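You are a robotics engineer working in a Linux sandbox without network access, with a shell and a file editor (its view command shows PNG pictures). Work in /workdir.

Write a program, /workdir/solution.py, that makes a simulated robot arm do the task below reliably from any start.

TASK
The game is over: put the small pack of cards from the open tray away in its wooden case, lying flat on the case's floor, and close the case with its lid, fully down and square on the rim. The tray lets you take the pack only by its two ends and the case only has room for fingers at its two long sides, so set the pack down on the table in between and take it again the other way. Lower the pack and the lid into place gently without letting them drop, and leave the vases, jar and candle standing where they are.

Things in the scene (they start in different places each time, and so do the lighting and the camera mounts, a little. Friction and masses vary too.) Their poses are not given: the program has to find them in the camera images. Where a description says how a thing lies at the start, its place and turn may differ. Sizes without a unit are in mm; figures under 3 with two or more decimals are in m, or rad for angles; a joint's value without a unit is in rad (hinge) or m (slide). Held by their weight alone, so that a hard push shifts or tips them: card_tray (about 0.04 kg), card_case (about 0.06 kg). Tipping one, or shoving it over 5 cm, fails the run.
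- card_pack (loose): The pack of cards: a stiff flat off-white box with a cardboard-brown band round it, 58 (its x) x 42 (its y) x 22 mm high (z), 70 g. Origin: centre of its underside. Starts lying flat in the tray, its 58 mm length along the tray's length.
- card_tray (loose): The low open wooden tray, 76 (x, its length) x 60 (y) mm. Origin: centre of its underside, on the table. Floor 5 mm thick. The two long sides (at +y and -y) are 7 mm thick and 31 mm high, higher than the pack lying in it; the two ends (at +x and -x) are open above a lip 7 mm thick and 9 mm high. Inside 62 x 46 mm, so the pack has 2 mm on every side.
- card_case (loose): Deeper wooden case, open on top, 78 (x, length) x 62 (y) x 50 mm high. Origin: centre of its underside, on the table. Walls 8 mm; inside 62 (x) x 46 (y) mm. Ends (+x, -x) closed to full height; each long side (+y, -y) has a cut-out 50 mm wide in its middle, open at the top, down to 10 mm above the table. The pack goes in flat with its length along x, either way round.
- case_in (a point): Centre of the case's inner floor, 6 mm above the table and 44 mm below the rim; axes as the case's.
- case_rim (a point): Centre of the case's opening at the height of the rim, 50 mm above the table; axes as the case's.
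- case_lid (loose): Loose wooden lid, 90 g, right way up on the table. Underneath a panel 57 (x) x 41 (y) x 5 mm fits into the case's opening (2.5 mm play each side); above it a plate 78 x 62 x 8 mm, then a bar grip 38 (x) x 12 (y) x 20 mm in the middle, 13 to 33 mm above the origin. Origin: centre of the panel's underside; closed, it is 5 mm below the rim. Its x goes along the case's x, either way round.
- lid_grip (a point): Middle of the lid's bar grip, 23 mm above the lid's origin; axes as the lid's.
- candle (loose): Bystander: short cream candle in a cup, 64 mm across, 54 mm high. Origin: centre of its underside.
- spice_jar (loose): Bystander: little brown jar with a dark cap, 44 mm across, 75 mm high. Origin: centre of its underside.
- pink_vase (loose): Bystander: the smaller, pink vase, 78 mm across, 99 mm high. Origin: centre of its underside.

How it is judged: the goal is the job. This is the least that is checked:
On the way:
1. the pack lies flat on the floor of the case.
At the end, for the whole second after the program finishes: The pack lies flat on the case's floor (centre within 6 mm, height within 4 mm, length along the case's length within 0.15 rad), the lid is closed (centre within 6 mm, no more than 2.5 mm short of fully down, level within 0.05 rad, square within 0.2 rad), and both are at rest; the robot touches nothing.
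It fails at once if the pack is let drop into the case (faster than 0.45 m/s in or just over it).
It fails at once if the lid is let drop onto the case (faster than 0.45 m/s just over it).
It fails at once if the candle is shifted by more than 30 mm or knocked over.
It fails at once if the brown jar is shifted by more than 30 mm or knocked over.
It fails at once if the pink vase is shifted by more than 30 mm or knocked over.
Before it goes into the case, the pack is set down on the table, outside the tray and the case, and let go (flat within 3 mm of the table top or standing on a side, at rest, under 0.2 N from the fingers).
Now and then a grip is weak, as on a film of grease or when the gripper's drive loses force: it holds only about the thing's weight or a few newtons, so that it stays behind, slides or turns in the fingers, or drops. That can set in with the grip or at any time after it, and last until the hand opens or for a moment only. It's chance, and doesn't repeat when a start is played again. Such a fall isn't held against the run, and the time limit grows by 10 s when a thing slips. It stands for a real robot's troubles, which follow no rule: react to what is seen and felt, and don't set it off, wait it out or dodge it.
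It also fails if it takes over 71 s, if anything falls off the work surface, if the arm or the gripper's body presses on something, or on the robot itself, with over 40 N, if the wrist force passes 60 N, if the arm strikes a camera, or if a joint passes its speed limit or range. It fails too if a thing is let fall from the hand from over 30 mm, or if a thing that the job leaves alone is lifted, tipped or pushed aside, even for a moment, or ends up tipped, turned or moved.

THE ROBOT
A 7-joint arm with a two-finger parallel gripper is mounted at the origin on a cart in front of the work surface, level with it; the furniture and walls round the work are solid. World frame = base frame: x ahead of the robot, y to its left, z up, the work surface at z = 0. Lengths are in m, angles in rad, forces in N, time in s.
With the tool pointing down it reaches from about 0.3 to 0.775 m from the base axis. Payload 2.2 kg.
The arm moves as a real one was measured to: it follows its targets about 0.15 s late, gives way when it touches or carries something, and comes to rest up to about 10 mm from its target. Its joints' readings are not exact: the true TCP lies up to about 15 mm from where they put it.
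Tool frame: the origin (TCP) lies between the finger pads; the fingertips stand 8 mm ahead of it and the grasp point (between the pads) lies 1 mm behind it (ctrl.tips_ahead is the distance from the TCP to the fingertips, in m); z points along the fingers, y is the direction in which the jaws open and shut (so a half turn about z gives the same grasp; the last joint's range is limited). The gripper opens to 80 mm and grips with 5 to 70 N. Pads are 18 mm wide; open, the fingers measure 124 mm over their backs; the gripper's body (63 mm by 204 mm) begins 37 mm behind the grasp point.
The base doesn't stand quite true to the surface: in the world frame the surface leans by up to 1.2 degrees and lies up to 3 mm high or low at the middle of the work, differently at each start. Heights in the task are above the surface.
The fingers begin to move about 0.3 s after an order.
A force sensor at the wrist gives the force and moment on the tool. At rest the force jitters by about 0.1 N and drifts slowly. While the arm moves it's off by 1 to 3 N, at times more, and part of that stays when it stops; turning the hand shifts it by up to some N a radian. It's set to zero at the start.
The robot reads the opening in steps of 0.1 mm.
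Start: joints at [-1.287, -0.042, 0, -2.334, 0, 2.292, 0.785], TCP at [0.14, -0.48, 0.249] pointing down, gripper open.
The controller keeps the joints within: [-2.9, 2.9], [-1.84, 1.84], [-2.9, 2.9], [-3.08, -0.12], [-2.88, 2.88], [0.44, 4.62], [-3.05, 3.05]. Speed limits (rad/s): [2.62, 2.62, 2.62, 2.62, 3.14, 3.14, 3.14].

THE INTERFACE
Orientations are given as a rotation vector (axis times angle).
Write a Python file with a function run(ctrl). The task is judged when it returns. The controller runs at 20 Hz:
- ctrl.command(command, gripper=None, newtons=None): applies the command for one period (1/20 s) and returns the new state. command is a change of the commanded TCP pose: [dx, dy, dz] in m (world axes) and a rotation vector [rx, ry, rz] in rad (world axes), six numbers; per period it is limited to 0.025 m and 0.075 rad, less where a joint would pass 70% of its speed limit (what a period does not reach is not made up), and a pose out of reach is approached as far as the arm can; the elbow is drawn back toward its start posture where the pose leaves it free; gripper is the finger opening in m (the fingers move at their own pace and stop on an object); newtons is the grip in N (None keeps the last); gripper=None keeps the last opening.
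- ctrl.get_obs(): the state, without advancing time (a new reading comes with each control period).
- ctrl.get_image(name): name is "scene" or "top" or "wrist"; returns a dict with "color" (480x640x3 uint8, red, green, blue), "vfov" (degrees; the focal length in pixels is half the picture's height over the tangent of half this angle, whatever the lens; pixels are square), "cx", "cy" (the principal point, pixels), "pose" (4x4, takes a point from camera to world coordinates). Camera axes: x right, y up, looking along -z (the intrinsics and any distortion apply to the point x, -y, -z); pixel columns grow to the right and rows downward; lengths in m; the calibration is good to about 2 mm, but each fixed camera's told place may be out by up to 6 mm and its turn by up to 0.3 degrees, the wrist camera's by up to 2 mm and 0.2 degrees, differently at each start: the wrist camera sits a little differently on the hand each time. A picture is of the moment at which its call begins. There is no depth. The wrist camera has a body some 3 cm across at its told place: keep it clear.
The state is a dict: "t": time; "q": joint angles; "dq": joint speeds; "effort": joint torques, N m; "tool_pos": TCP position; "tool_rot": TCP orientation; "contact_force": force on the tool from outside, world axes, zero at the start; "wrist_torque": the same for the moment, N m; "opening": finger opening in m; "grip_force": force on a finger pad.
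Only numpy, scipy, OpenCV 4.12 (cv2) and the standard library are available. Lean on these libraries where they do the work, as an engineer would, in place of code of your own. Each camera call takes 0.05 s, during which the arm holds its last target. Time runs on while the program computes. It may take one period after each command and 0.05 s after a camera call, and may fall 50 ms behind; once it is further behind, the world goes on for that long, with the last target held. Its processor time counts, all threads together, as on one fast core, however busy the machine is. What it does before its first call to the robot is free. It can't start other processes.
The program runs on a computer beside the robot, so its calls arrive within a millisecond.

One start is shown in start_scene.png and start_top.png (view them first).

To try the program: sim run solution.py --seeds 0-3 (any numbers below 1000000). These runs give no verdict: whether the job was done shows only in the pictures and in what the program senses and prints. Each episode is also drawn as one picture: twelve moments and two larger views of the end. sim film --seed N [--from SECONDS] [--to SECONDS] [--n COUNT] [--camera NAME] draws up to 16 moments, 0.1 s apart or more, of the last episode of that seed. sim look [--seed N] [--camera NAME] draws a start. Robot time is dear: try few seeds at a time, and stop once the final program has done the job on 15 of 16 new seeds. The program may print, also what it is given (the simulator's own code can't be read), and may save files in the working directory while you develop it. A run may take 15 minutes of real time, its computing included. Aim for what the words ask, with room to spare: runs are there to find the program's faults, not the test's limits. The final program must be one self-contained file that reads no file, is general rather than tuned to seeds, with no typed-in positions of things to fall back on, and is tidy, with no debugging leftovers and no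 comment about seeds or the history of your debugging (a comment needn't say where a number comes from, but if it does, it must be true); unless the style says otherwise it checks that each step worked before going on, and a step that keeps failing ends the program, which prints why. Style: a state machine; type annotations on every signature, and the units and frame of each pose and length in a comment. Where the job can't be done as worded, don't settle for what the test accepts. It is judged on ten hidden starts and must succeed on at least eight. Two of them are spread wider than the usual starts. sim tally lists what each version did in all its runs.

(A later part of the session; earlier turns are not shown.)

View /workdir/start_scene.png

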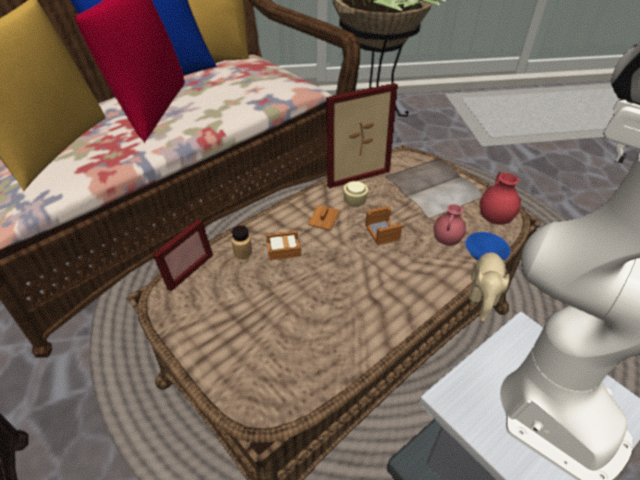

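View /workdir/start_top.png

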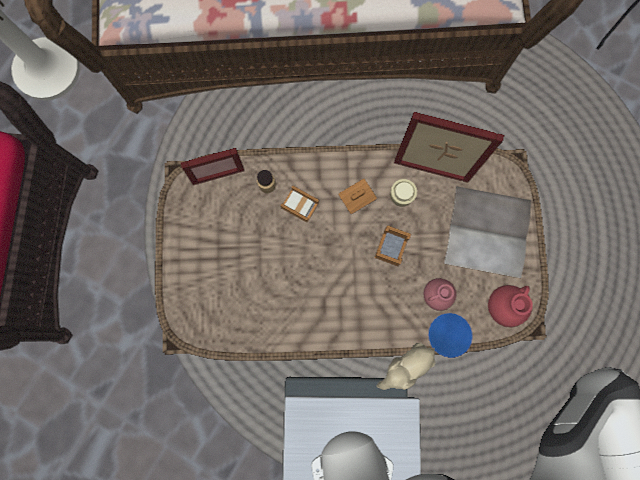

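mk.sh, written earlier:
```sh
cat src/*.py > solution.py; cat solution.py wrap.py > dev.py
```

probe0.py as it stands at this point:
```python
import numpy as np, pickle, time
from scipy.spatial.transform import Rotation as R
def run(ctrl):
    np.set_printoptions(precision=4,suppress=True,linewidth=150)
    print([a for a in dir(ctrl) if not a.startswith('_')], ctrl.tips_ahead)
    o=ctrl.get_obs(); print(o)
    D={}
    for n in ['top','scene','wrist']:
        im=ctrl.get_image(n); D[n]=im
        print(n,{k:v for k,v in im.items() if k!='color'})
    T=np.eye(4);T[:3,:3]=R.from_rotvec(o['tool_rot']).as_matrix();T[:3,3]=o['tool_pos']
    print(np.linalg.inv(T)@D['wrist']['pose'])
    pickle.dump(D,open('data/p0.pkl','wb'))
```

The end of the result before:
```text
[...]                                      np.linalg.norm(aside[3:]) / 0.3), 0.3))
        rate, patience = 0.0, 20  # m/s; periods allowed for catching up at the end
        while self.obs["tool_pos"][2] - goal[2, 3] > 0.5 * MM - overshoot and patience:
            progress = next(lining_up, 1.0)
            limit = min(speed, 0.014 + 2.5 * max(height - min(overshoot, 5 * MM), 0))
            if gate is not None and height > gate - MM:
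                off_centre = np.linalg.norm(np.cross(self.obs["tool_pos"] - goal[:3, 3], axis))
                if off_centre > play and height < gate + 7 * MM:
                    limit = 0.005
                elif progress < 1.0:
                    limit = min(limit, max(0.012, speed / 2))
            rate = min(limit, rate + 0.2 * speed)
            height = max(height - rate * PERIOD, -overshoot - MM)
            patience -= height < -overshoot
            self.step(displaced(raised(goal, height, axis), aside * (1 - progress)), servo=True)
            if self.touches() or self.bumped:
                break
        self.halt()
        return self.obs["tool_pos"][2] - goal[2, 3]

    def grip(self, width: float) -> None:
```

```bash
cd /workdir && sed -i 's/^STRADDLE_PLAY = 0.05 .*/STRADDLE_PLAY = 0.08  # rad by which the tray lags behind the turning fingers/' src/g_job.py && sh mk.sh && md5sum solution.py && sim run solution.py --seeds 402,500-503 2>&1 | tee f4.log
```

```text
a6bbabff73577acdc243e7228d167e32  solution.py
seed 402: ran (61.56 s, 0.96 s of it while the program computed)
  peaks (forces smoothed over 0.04 s; joint_speed as a share of its limit): {'wrist_N': 4.15, 'joint_speed': 0.47}
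  printed:
      0.1 s  SURVEY
      0.6 s  LIFT_PACK_OUT
      0.6 s  TURN_TRAY
     11.1 s  LIFT_PACK_OUT
     17.9 s  SET_DOWN
     23.2 s  TAKE_PACK_BY_SIDES
     29.1 s  INSERT_PACK
     37.1 s  CHECK_PACK
     38.6 s  TURN_TRAY_BACK
     46.3 s  TAKE_LID
     52.2 s  CLOSE_CASE
     59.2 s  CHECK_LID
     60.3 s  Done: the pack is in the case, the lid closed.
seed 500: ran (43.54 s, 0.69 s of it while the program computed)
  peaks (forces smoothed over 0.04 s; joint_speed as a share of its limit): {'wrist_N': 4.65, 'joint_speed': 0.45}
  printed:
      0.1 s  SURVEY
      0.6 s  LIFT_PACK_OUT
      9.3 s  SET_DOWN
     15.1 s  TAKE_PACK_BY_SIDES
     20.9 s  INSERT_PACK
     28.2 s  CHECK_PACK
     29.8 s  TAKE_LID
     35.5 s  CLOSE_CASE
     41.1 s  CHECK_LID
     42.2 s  Done: the pack is in the case, the lid closed.
seed 501: ran (50.52 s, 0.72 s of it while the program computed)
  peaks (forces smoothed over 0.04 s; joint_speed as a share of its limit): {'wrist_N': 3.74, 'joint_speed': 0.38}
  printed:
      0.1 s  SURVEY
      0.6 s  LIFT_PACK_OUT
      8.8 s  SET_DOWN
     14.9 s  TAKE_PACK_BY_SIDES
     20.4 s  INSERT_PACK
             no room for the gripper: turning the case by -0.52 rad
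     29.8 s  CHECK_PACK
     31.4 s  TAKE_LID
     39.1 s  CLOSE_CASE
     47.9 s  CHECK_LID
     49.2 s  Done: the pack is in the case, the lid closed.
seed 502: ran (45.13 s, 0.72 s of it while the program computed)
  peaks (forces smoothed over 0.04 s; joint_speed as a share of its limit): {'wrist_N': 3.96, 'joint_speed': 0.48}
  printed:
      0.1 s  SURVEY
      0.6 s  LIFT_PACK_OUT
      9.3 s  SET_DOWN
     14.8 s  TAKE_PACK_BY_SIDES
     20.5 s  INSERT_PACK
     28.6 s  CHECK_PACK
     30.4 s  TAKE_LID
     36.2 s  CLOSE_CASE
     42.2 s  CHECK_LID
     43.8 s  Done: the pack is in the case, the lid closed.
seed 503: ran (47.09 s, 0.74 s of it while the program computed)
  peaks (forces smoothed over 0.04 s; joint_speed as a share of its limit): {'wrist_N': 3.8, 'joint_speed': 0.45}
  printed:
      0.1 s  SURVEY
      0.6 s  LIFT_PACK_OUT
     10.9 s  SET_DOWN
     16.6 s  TAKE_PACK_BY_SIDES
     22.5 s  INSERT_PACK
     30.3 s  CHECK_PACK
     31.8 s  TAKE_LID
     38.0 s  CLOSE_CASE
     44.6 s  CHECK_LID
     45.8 s  Done: the pack is in the case, the lid closed.
seed 402 drawn, picture: /workdir/pics/film_57_402.png
seed 500 drawn, picture: /workdir/pics/film_57_500.png
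seed 501 drawn, picture: /workdir/pics/film_57_501.png
seed 502 drawn, picture: /workdir/pics/film_57_502.png
seed 503 drawn, picture: /workdir/pics/film_57_503.png
5 run
```

```bash
cd /workdir && sim run solution.py --seeds 504-507 2>&1 | tee f5.log | grep -vE "s  (SURVEY|SET_DOWN|TAKE_|INSERT|CHECK|CLOSE|LIFT)|printed"; sim tally | tail -1
cat > ends.py <<'X'
import cv2,glob,sys,os,numpy as np
o=[]
for s in sys.argv[1:]:
    im=cv2.imread(max(glob.glob(f'pics/film_*_{s}.png'),key=os.path.getmtime))[675:].copy(); im=np.hstack([im[60:420,100:500],im[90:450,700:1150]]); cv2.putText(im,s,(5,30),0,1,(255,255,255),2); o.append(im)
if len(o)%2: o.append(0*o[0])
cv2.imwrite('m.png',np.vstack([np.hstack(o[k:k+2]) for k in range(0,len(o),2)]))
X
python3 ends.py 500 501 502 503 504 505 506 507 402
```

View /workdir/m.png

```text
seed 504: ran (46.9 s, 0.7 s of it while the program computed)
  peaks (forces smoothed over 0.04 s; joint_speed as a share of its limit): {'wrist_N': 5.48, 'joint_speed': 0.49}
     45.6 s  Done: the pack is in the case, the lid closed.
seed 505: ran (45.19 s, 0.69 s of it while the program computed)
  peaks (forces smoothed over 0.04 s; joint_speed as a share of its limit): {'wrist_N': 4.96, 'joint_speed': 0.42}
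     43.9 s  Done: the pack is in the case, the lid closed.
seed 506: ran (51.28 s, 0.82 s of it while the program computed)
  peaks (forces smoothed over 0.04 s; joint_speed as a share of its limit): {'wrist_N': 4.27, 'joint_speed': 0.37}
             pack: the grip is too weak to carry it, so it was put back
     11.2 s  FIND_AGAIN
     50.0 s  Done: the pack is in the case, the lid closed.
seed 507: ran (43.03 s, 0.68 s of it while the program computed)
  peaks (forces smoothed over 0.04 s; joint_speed as a share of its limit): {'wrist_N': 5.71, 'joint_speed': 0.34}
     41.7 s  Done: the pack is in the case, the lid closed.
seed 504 drawn, picture: /workdir/pics/film_61_504.png
seed 505 drawn, picture: /workdir/pics/film_61_505.png
seed 506 drawn, picture: /workdir/pics/film_61_506.png
seed 507 drawn, picture: /workdir/pics/film_61_507.png
4 run
version 23, solution.py as it stands: 9 runs, on seeds 402,500-507; peak wrist force 6 N, highest fall 0 mm, largest shift of a thing to be left alone 2 mm
```

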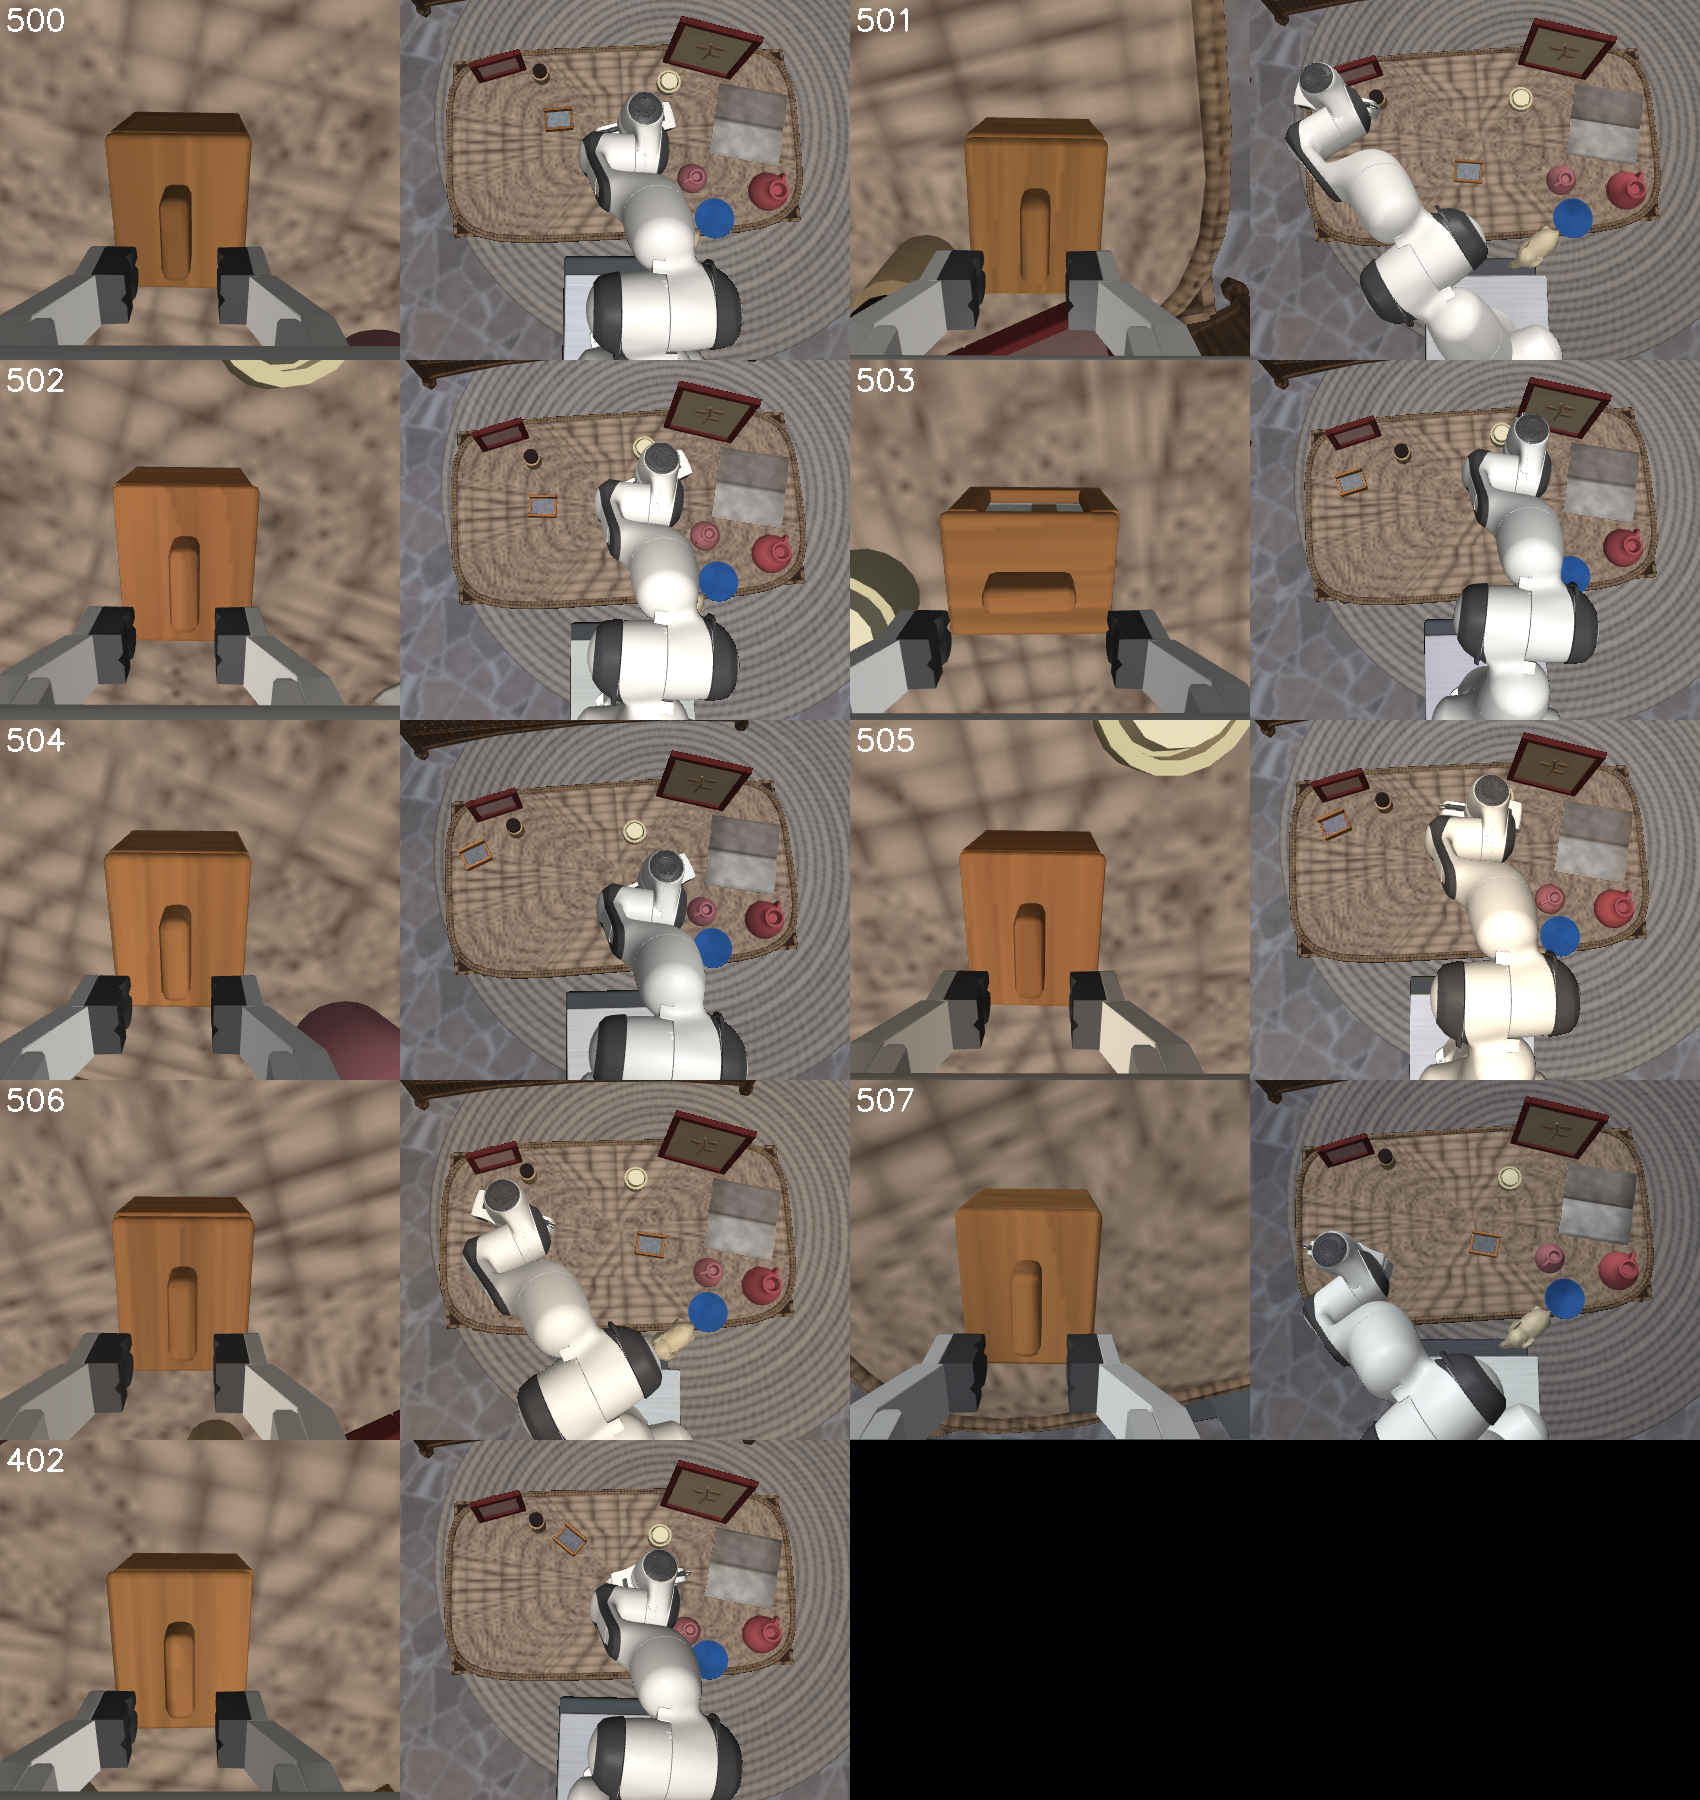

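```bash
cd /workdir && sim run solution.py --seeds 508-511 2>&1 | tee f6.log | grep -vE "s  (SURVEY|SET_DOWN|TAKE_|INSERT|CHECK|CLOSE|LIFT)|printed"; sim tally | tail -1
cat > moved.py <<'X'
import subprocess,sys,pickle,re
exec(open('solution.py').read())
D0=pickle.load(open('data/p0.pkl','rb'))['top']
def frame(s,t):
    p=subprocess.run(f'sim film --seed {s} --from {t} --to {t+.05} --n 1 --camera top',shell=True,capture_output=True,text=True).stdout.split()[-1]
    return cv2.resize(cv2.imread(p)[:450,:600],(640,480))
log=''.join(open(f).read() for f in ('f4.log','f5.log','f6.log','f7.log') if __import__('os').path.exists(f))
for s in sys.argv[1:]:
    T=float(re.search(f'seed {s}: ran \\(([0-9.]+)',log)[1]); A=frame(s,0); v=View(dict(D0,color=A[...,::-1])); c=make_pose(WORK_CENTRE)
    tray=locate(v,[Body(TRAY,c),Body(PACK,raised(c,.005))])[0][0]; cyl=find_bystanders(v)[:3]; g=lambda im:cv2.cvtColor(im,cv2.COLOR_BGR2GRAY).astype(np.float32)
    out=[]
    for t in (T-.3,T-9,T-12):
        B=frame(s,round(t,1)); row=[]
        for x,y,r,h in cyl:
            u,w=v.project(np.array([x,y,h])).astype(int); k=int(r*420)+1
            try: cc,W=cv2.findTransformECC(g(A)[w-k:w+k,u-k:u+k],g(B)[w-k:w+k,u-k:u+k],np.eye(2,3,dtype=np.float32),cv2.MOTION_TRANSLATION); row.append(np.hypot(*W[:,2])*2.4 if cc>.93 else np.nan)
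            except cv2.error: row.append(np.nan)
        f=fit_outline(View(dict(D0,color=B[...,::-1])),tray,[],SURVEYED,(5,3)); row+=[np.linalg.norm(f.body.centre-tray.centre)*1e3,np.degrees(wrap(yaw_of(f.body.pose)-yaw_of(tray.pose)))] if f.support>.7 else [np.nan]*2
        out.append(row)
    print(s,'candle jar vase tray trayyaw',np.round(np.nanmedian(out,0),1))
X
python3 moved.py 402 500 501 502 503 504 505 506 507 2>/dev/null
```

```text
seed 508: ran (44.72 s, 0.67 s of it while the program computed)
  peaks (forces smoothed over 0.04 s; joint_speed as a share of its limit): {'wrist_N': 3.93, 'joint_speed': 0.45}
     43.4 s  Done: the pack is in the case, the lid closed.
seed 509: ran (46.7 s, 0.7 s of it while the program computed)
  peaks (forces smoothed over 0.04 s; joint_speed as a share of its limit): {'wrist_N': 5.93, 'joint_speed': 0.46}
     45.4 s  Done: the pack is in the case, the lid closed.
seed 510: ran (46.05 s, 0.75 s of it while the program computed)
  peaks (forces smoothed over 0.04 s; joint_speed as a share of its limit): {'wrist_N': 5.41, 'joint_speed': 0.45}
     44.8 s  Done: the pack is in the case, the lid closed.
seed 511: ran (44.01 s, 0.71 s of it while the program computed)
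  peaks (forces smoothed over 0.04 s; joint_speed as a share of its limit): {'wrist_N': 3.37, 'joint_speed': 0.35}
     42.7 s  Done: the pack is in the case, the lid closed.
seed 508 drawn, picture: /workdir/pics/film_65_508.png
seed 509 drawn, picture: /workdir/pics/film_65_509.png
seed 510 drawn, picture: /workdir/pics/film_65_510.png
seed 511 drawn, picture: /workdir/pics/film_65_511.png
4 run
version 23, solution.py as it stands: 13 runs, on seeds 402,500-511; peak wrist force 6 N, highest fall 0 mm, largest shift of a thing to be left alone 2 mm
402 candle jar vase tray trayyaw [0.  0.  nan 1.9 0. ]
500 candle jar vase tray trayyaw [ 0.   0.   0.1  1.4 -0.5]
501 candle jar vase tray trayyaw [0.  0.  0.  1.9 0.1]
502 candle jar vase tray trayyaw [0.  0.  0.  1.1 0.2]
503 candle jar vase tray trayyaw [0.  0.  0.  1.3 0.3]
504 candle jar vase tray trayyaw [ 0.  0.  0. nan nan]
505 candle jar vase tray trayyaw [ 0.   0.   0.   0.3 -0.5]
506 candle jar vase tray trayyaw [0.  0.  0.  1.  1.3]
507 candle jar vase tray trayyaw [0.  0.  0.  1.1 0.6]
```

```bash
cd /workdir && sim film --seed 501 --from 23 --to 31 --n 16 --camera wrist; sim film --seed 402 --from 28 --to 58 --n 12 --camera top; grep -A14 "seed 506" f5.log | head -16
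```

```text
picture: /workdir/pics/part_44_501.png
picture: /workdir/pics/part_45_402.png
seed 506: ran (51.28 s, 0.82 s of it while the program computed)
  peaks (forces smoothed over 0.04 s; joint_speed as a share of its limit): {'wrist_N': 4.27, 'joint_speed': 0.37}
  printed:
      0.1 s  SURVEY
      0.6 s  LIFT_PACK_OUT
             pack: the grip is too weak to carry it, so it was put back
     11.2 s  FIND_AGAIN
     13.0 s  LIFT_PACK_OUT
     18.6 s  SET_DOWN
     24.0 s  TAKE_PACK_BY_SIDES
     29.7 s  INSERT_PACK
     36.6 s  CHECK_PACK
     38.4 s  TAKE_LID
     43.3 s  CLOSE_CASE
     49.0 s  CHECK_LID
--
```

View /workdir/pics/part_44_501.png

View /workdir/pics/part_45_402.png

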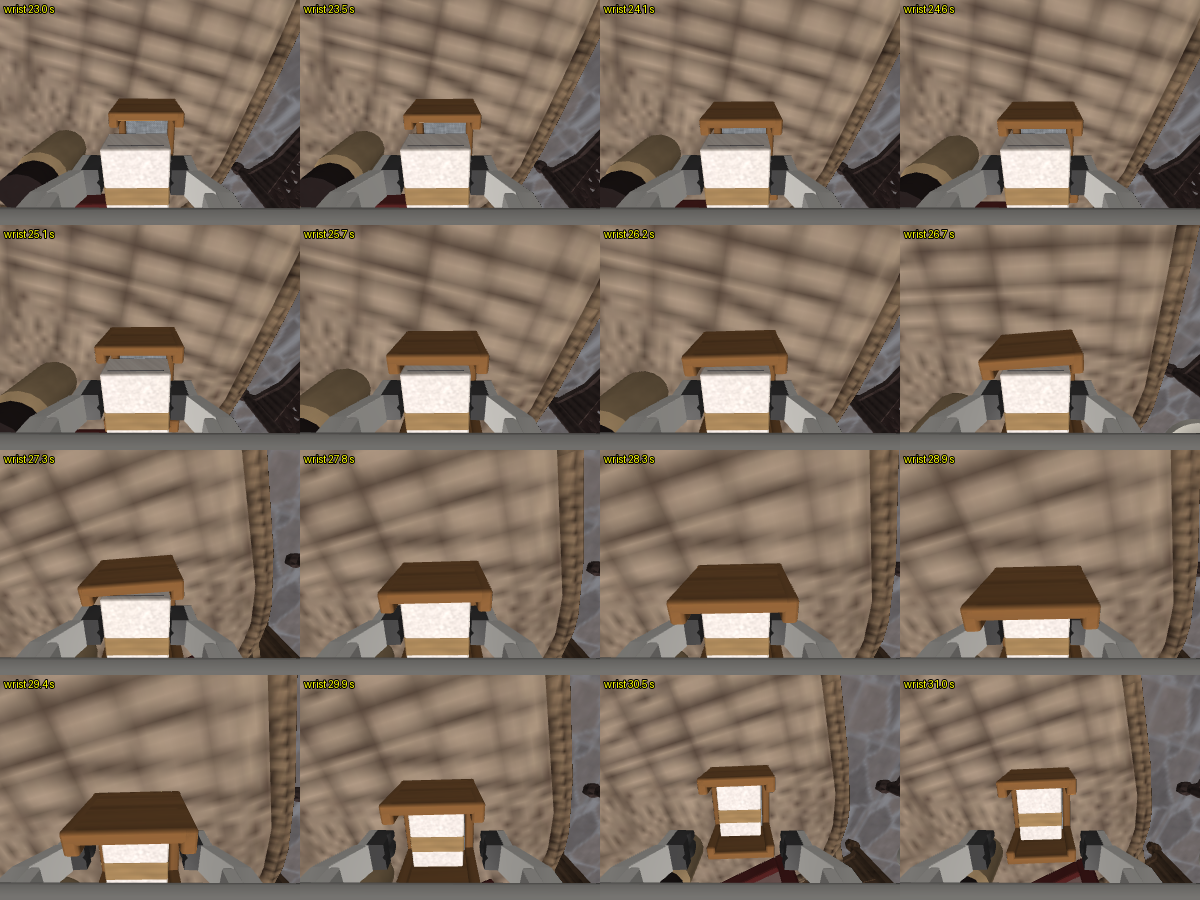

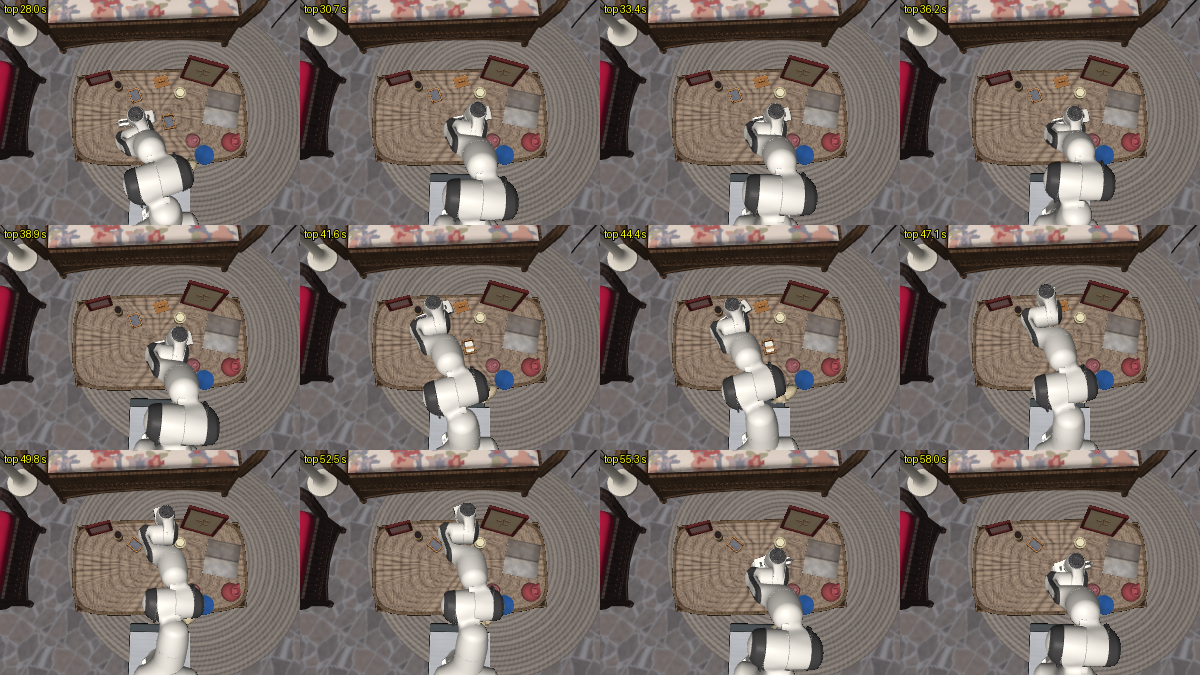

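```bash
cd /workdir && sim run solution.py --seeds 512-515 2>&1 | tee f7.log | grep -vE "s  (SURVEY|SET_DOWN|TAKE_|INSERT|CHECK|CLOSE|LIFT)|printed"; sim tally | tail -1; python3 ends.py 508 509 510 511 512 513 514 515; python3 moved.py 508 509 510 511 512 513 514 515 2>/dev/null; md5sum solution.py; grep -niE "seed|debug|todo|open\(['\"]|pickle" solution.py; wc -l solution.py
```

View /workdir/m.png

```text
seed 512: ran (51.79 s, 0.74 s of it while the program computed)
  peaks (forces smoothed over 0.04 s; joint_speed as a share of its limit): {'wrist_N': 4.21, 'joint_speed': 0.45}
             lid: it slipped out of the fingers
     35.4 s  FIND_AGAIN
     50.5 s  Done: the pack is in the case, the lid closed.
seed 513: ran (45.48 s, 1.02 s of it while the program computed)
  peaks (forces smoothed over 0.04 s; joint_speed as a share of its limit): {'wrist_N': 5.73, 'joint_speed': 0.34}
     44.2 s  Done: the pack is in the case, the lid closed.
seed 514: ran (46.74 s, 0.69 s of it while the program computed)
  peaks (forces smoothed over 0.04 s; joint_speed as a share of its limit): {'wrist_N': 4.04, 'joint_speed': 0.35}
     45.4 s  Done: the pack is in the case, the lid closed.
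seed 515: ran (42.8 s, 0.65 s of it while the program computed)
  peaks (forces smoothed over 0.04 s; joint_speed as a share of its limit): {'wrist_N': 4.42, 'joint_speed': 0.56}
     41.5 s  Done: the pack is in the case, the lid closed.
seed 512 drawn, picture: /workdir/pics/film_69_512.png
seed 513 drawn, picture: /workdir/pics/film_69_513.png
seed 514 drawn, picture: /workdir/pics/film_69_514.png
seed 515 drawn, picture: /workdir/pics/film_69_515.png
4 run
version 23, solution.py as it stands: 17 runs, on seeds 402,500-515; peak wrist force 6 N, highest fall 0 mm, largest shift of a thing to be left alone 2 mm
508 candle jar vase tray trayyaw [ 0.   0.   0.1  1.3 -0.1]
509 candle jar vase tray trayyaw [0.  0.  0.  0.3 0.4]
510 candle jar vase tray trayyaw [ 0.   0.1  0.   0.5 -0.1]
511 candle jar vase tray trayyaw [ 0.   0.   0.   1.4 -0.3]
512 candle jar vase tray trayyaw [0.  0.  0.  1.4 0.5]
513 candle jar vase tray trayyaw [0.  0.  0.  0.7 0.7]
514 candle jar vase tray trayyaw [0.  0.  0.  0.6 0.5]
515 candle jar vase tray trayyaw [ 0.   0.   0.   1.  -0.3]
a6bbabff73577acdc243e7228d167e32  solution.py
1601 solution.py
```

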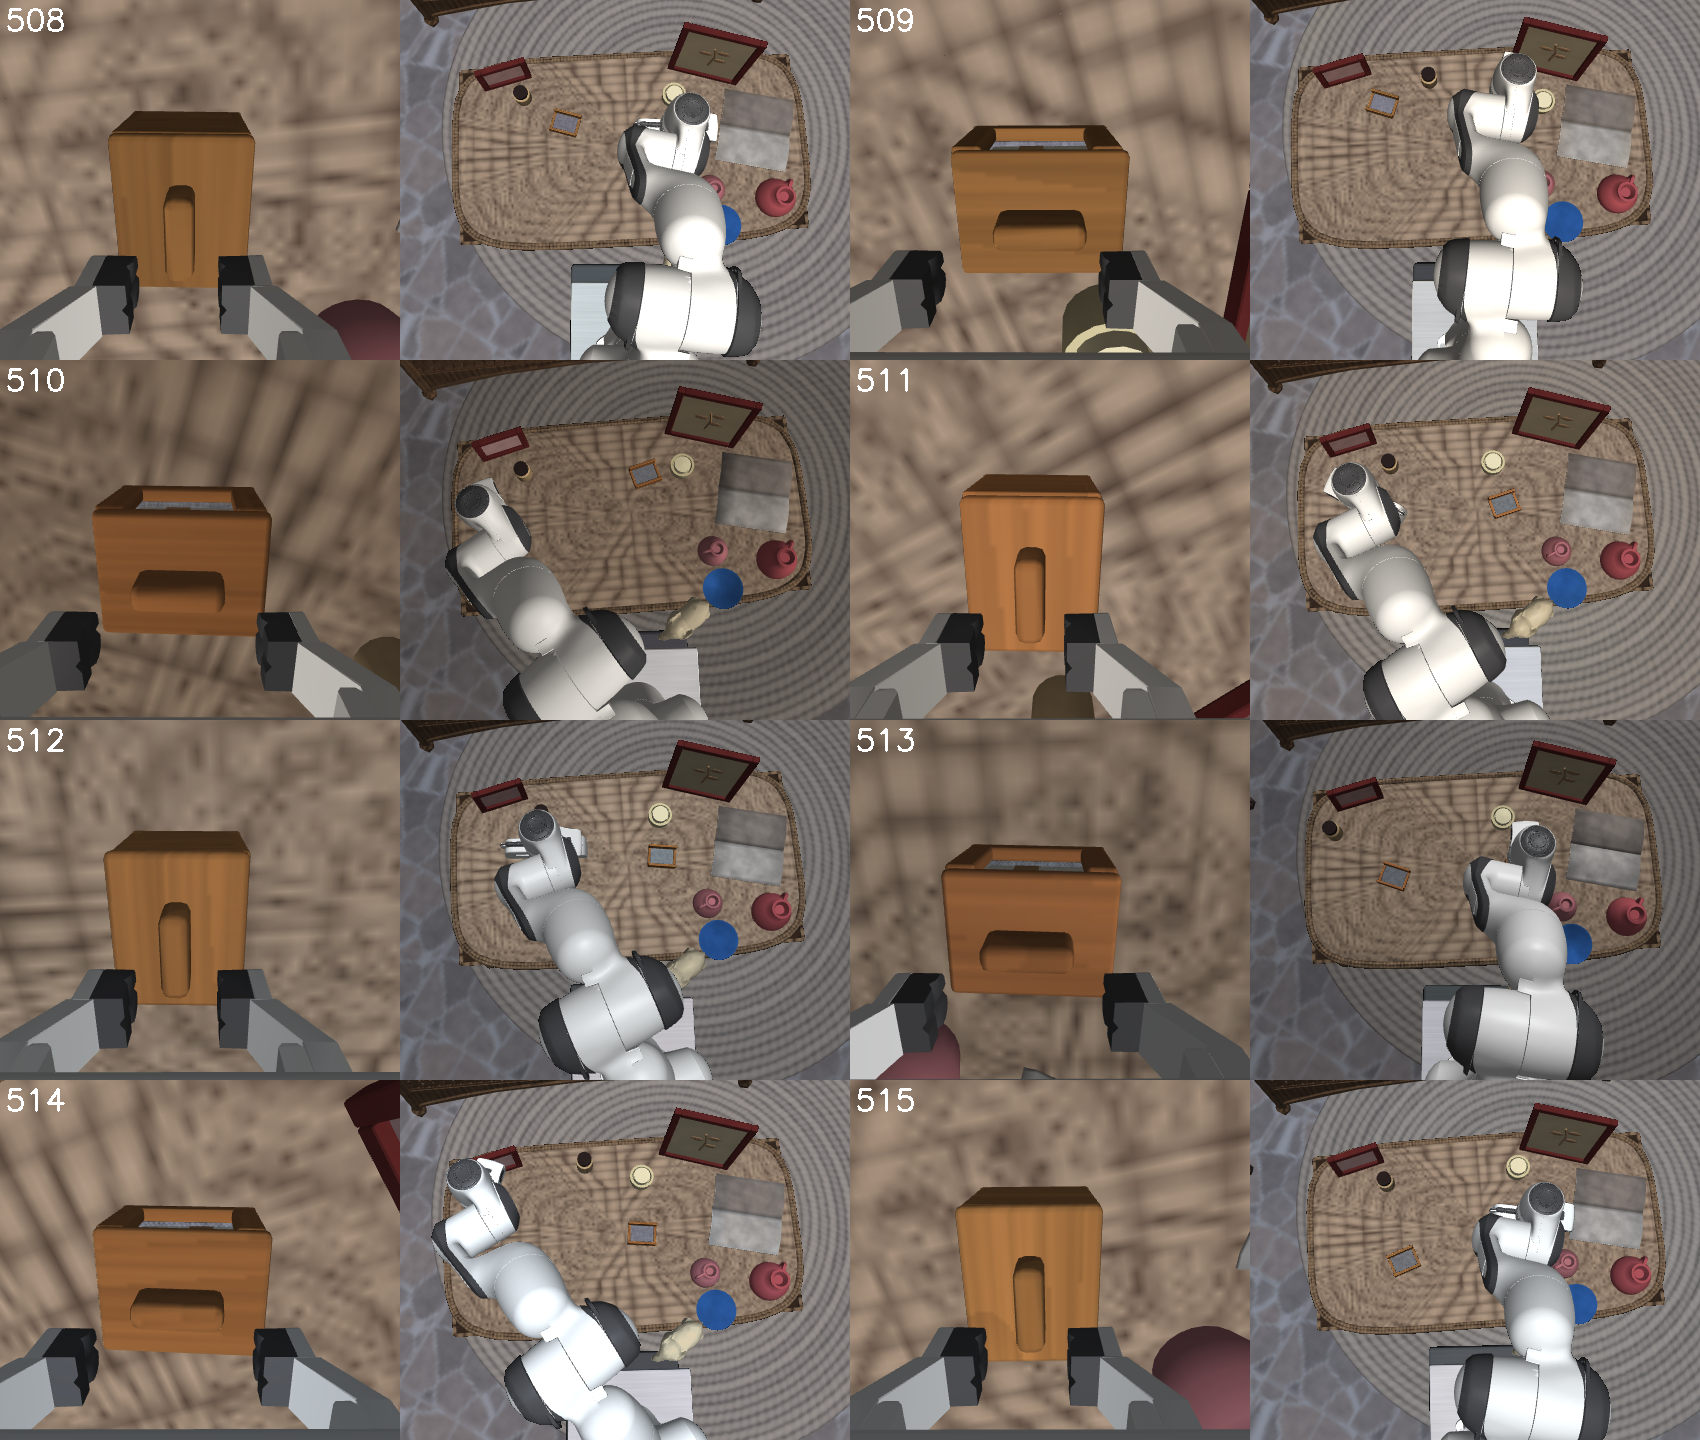

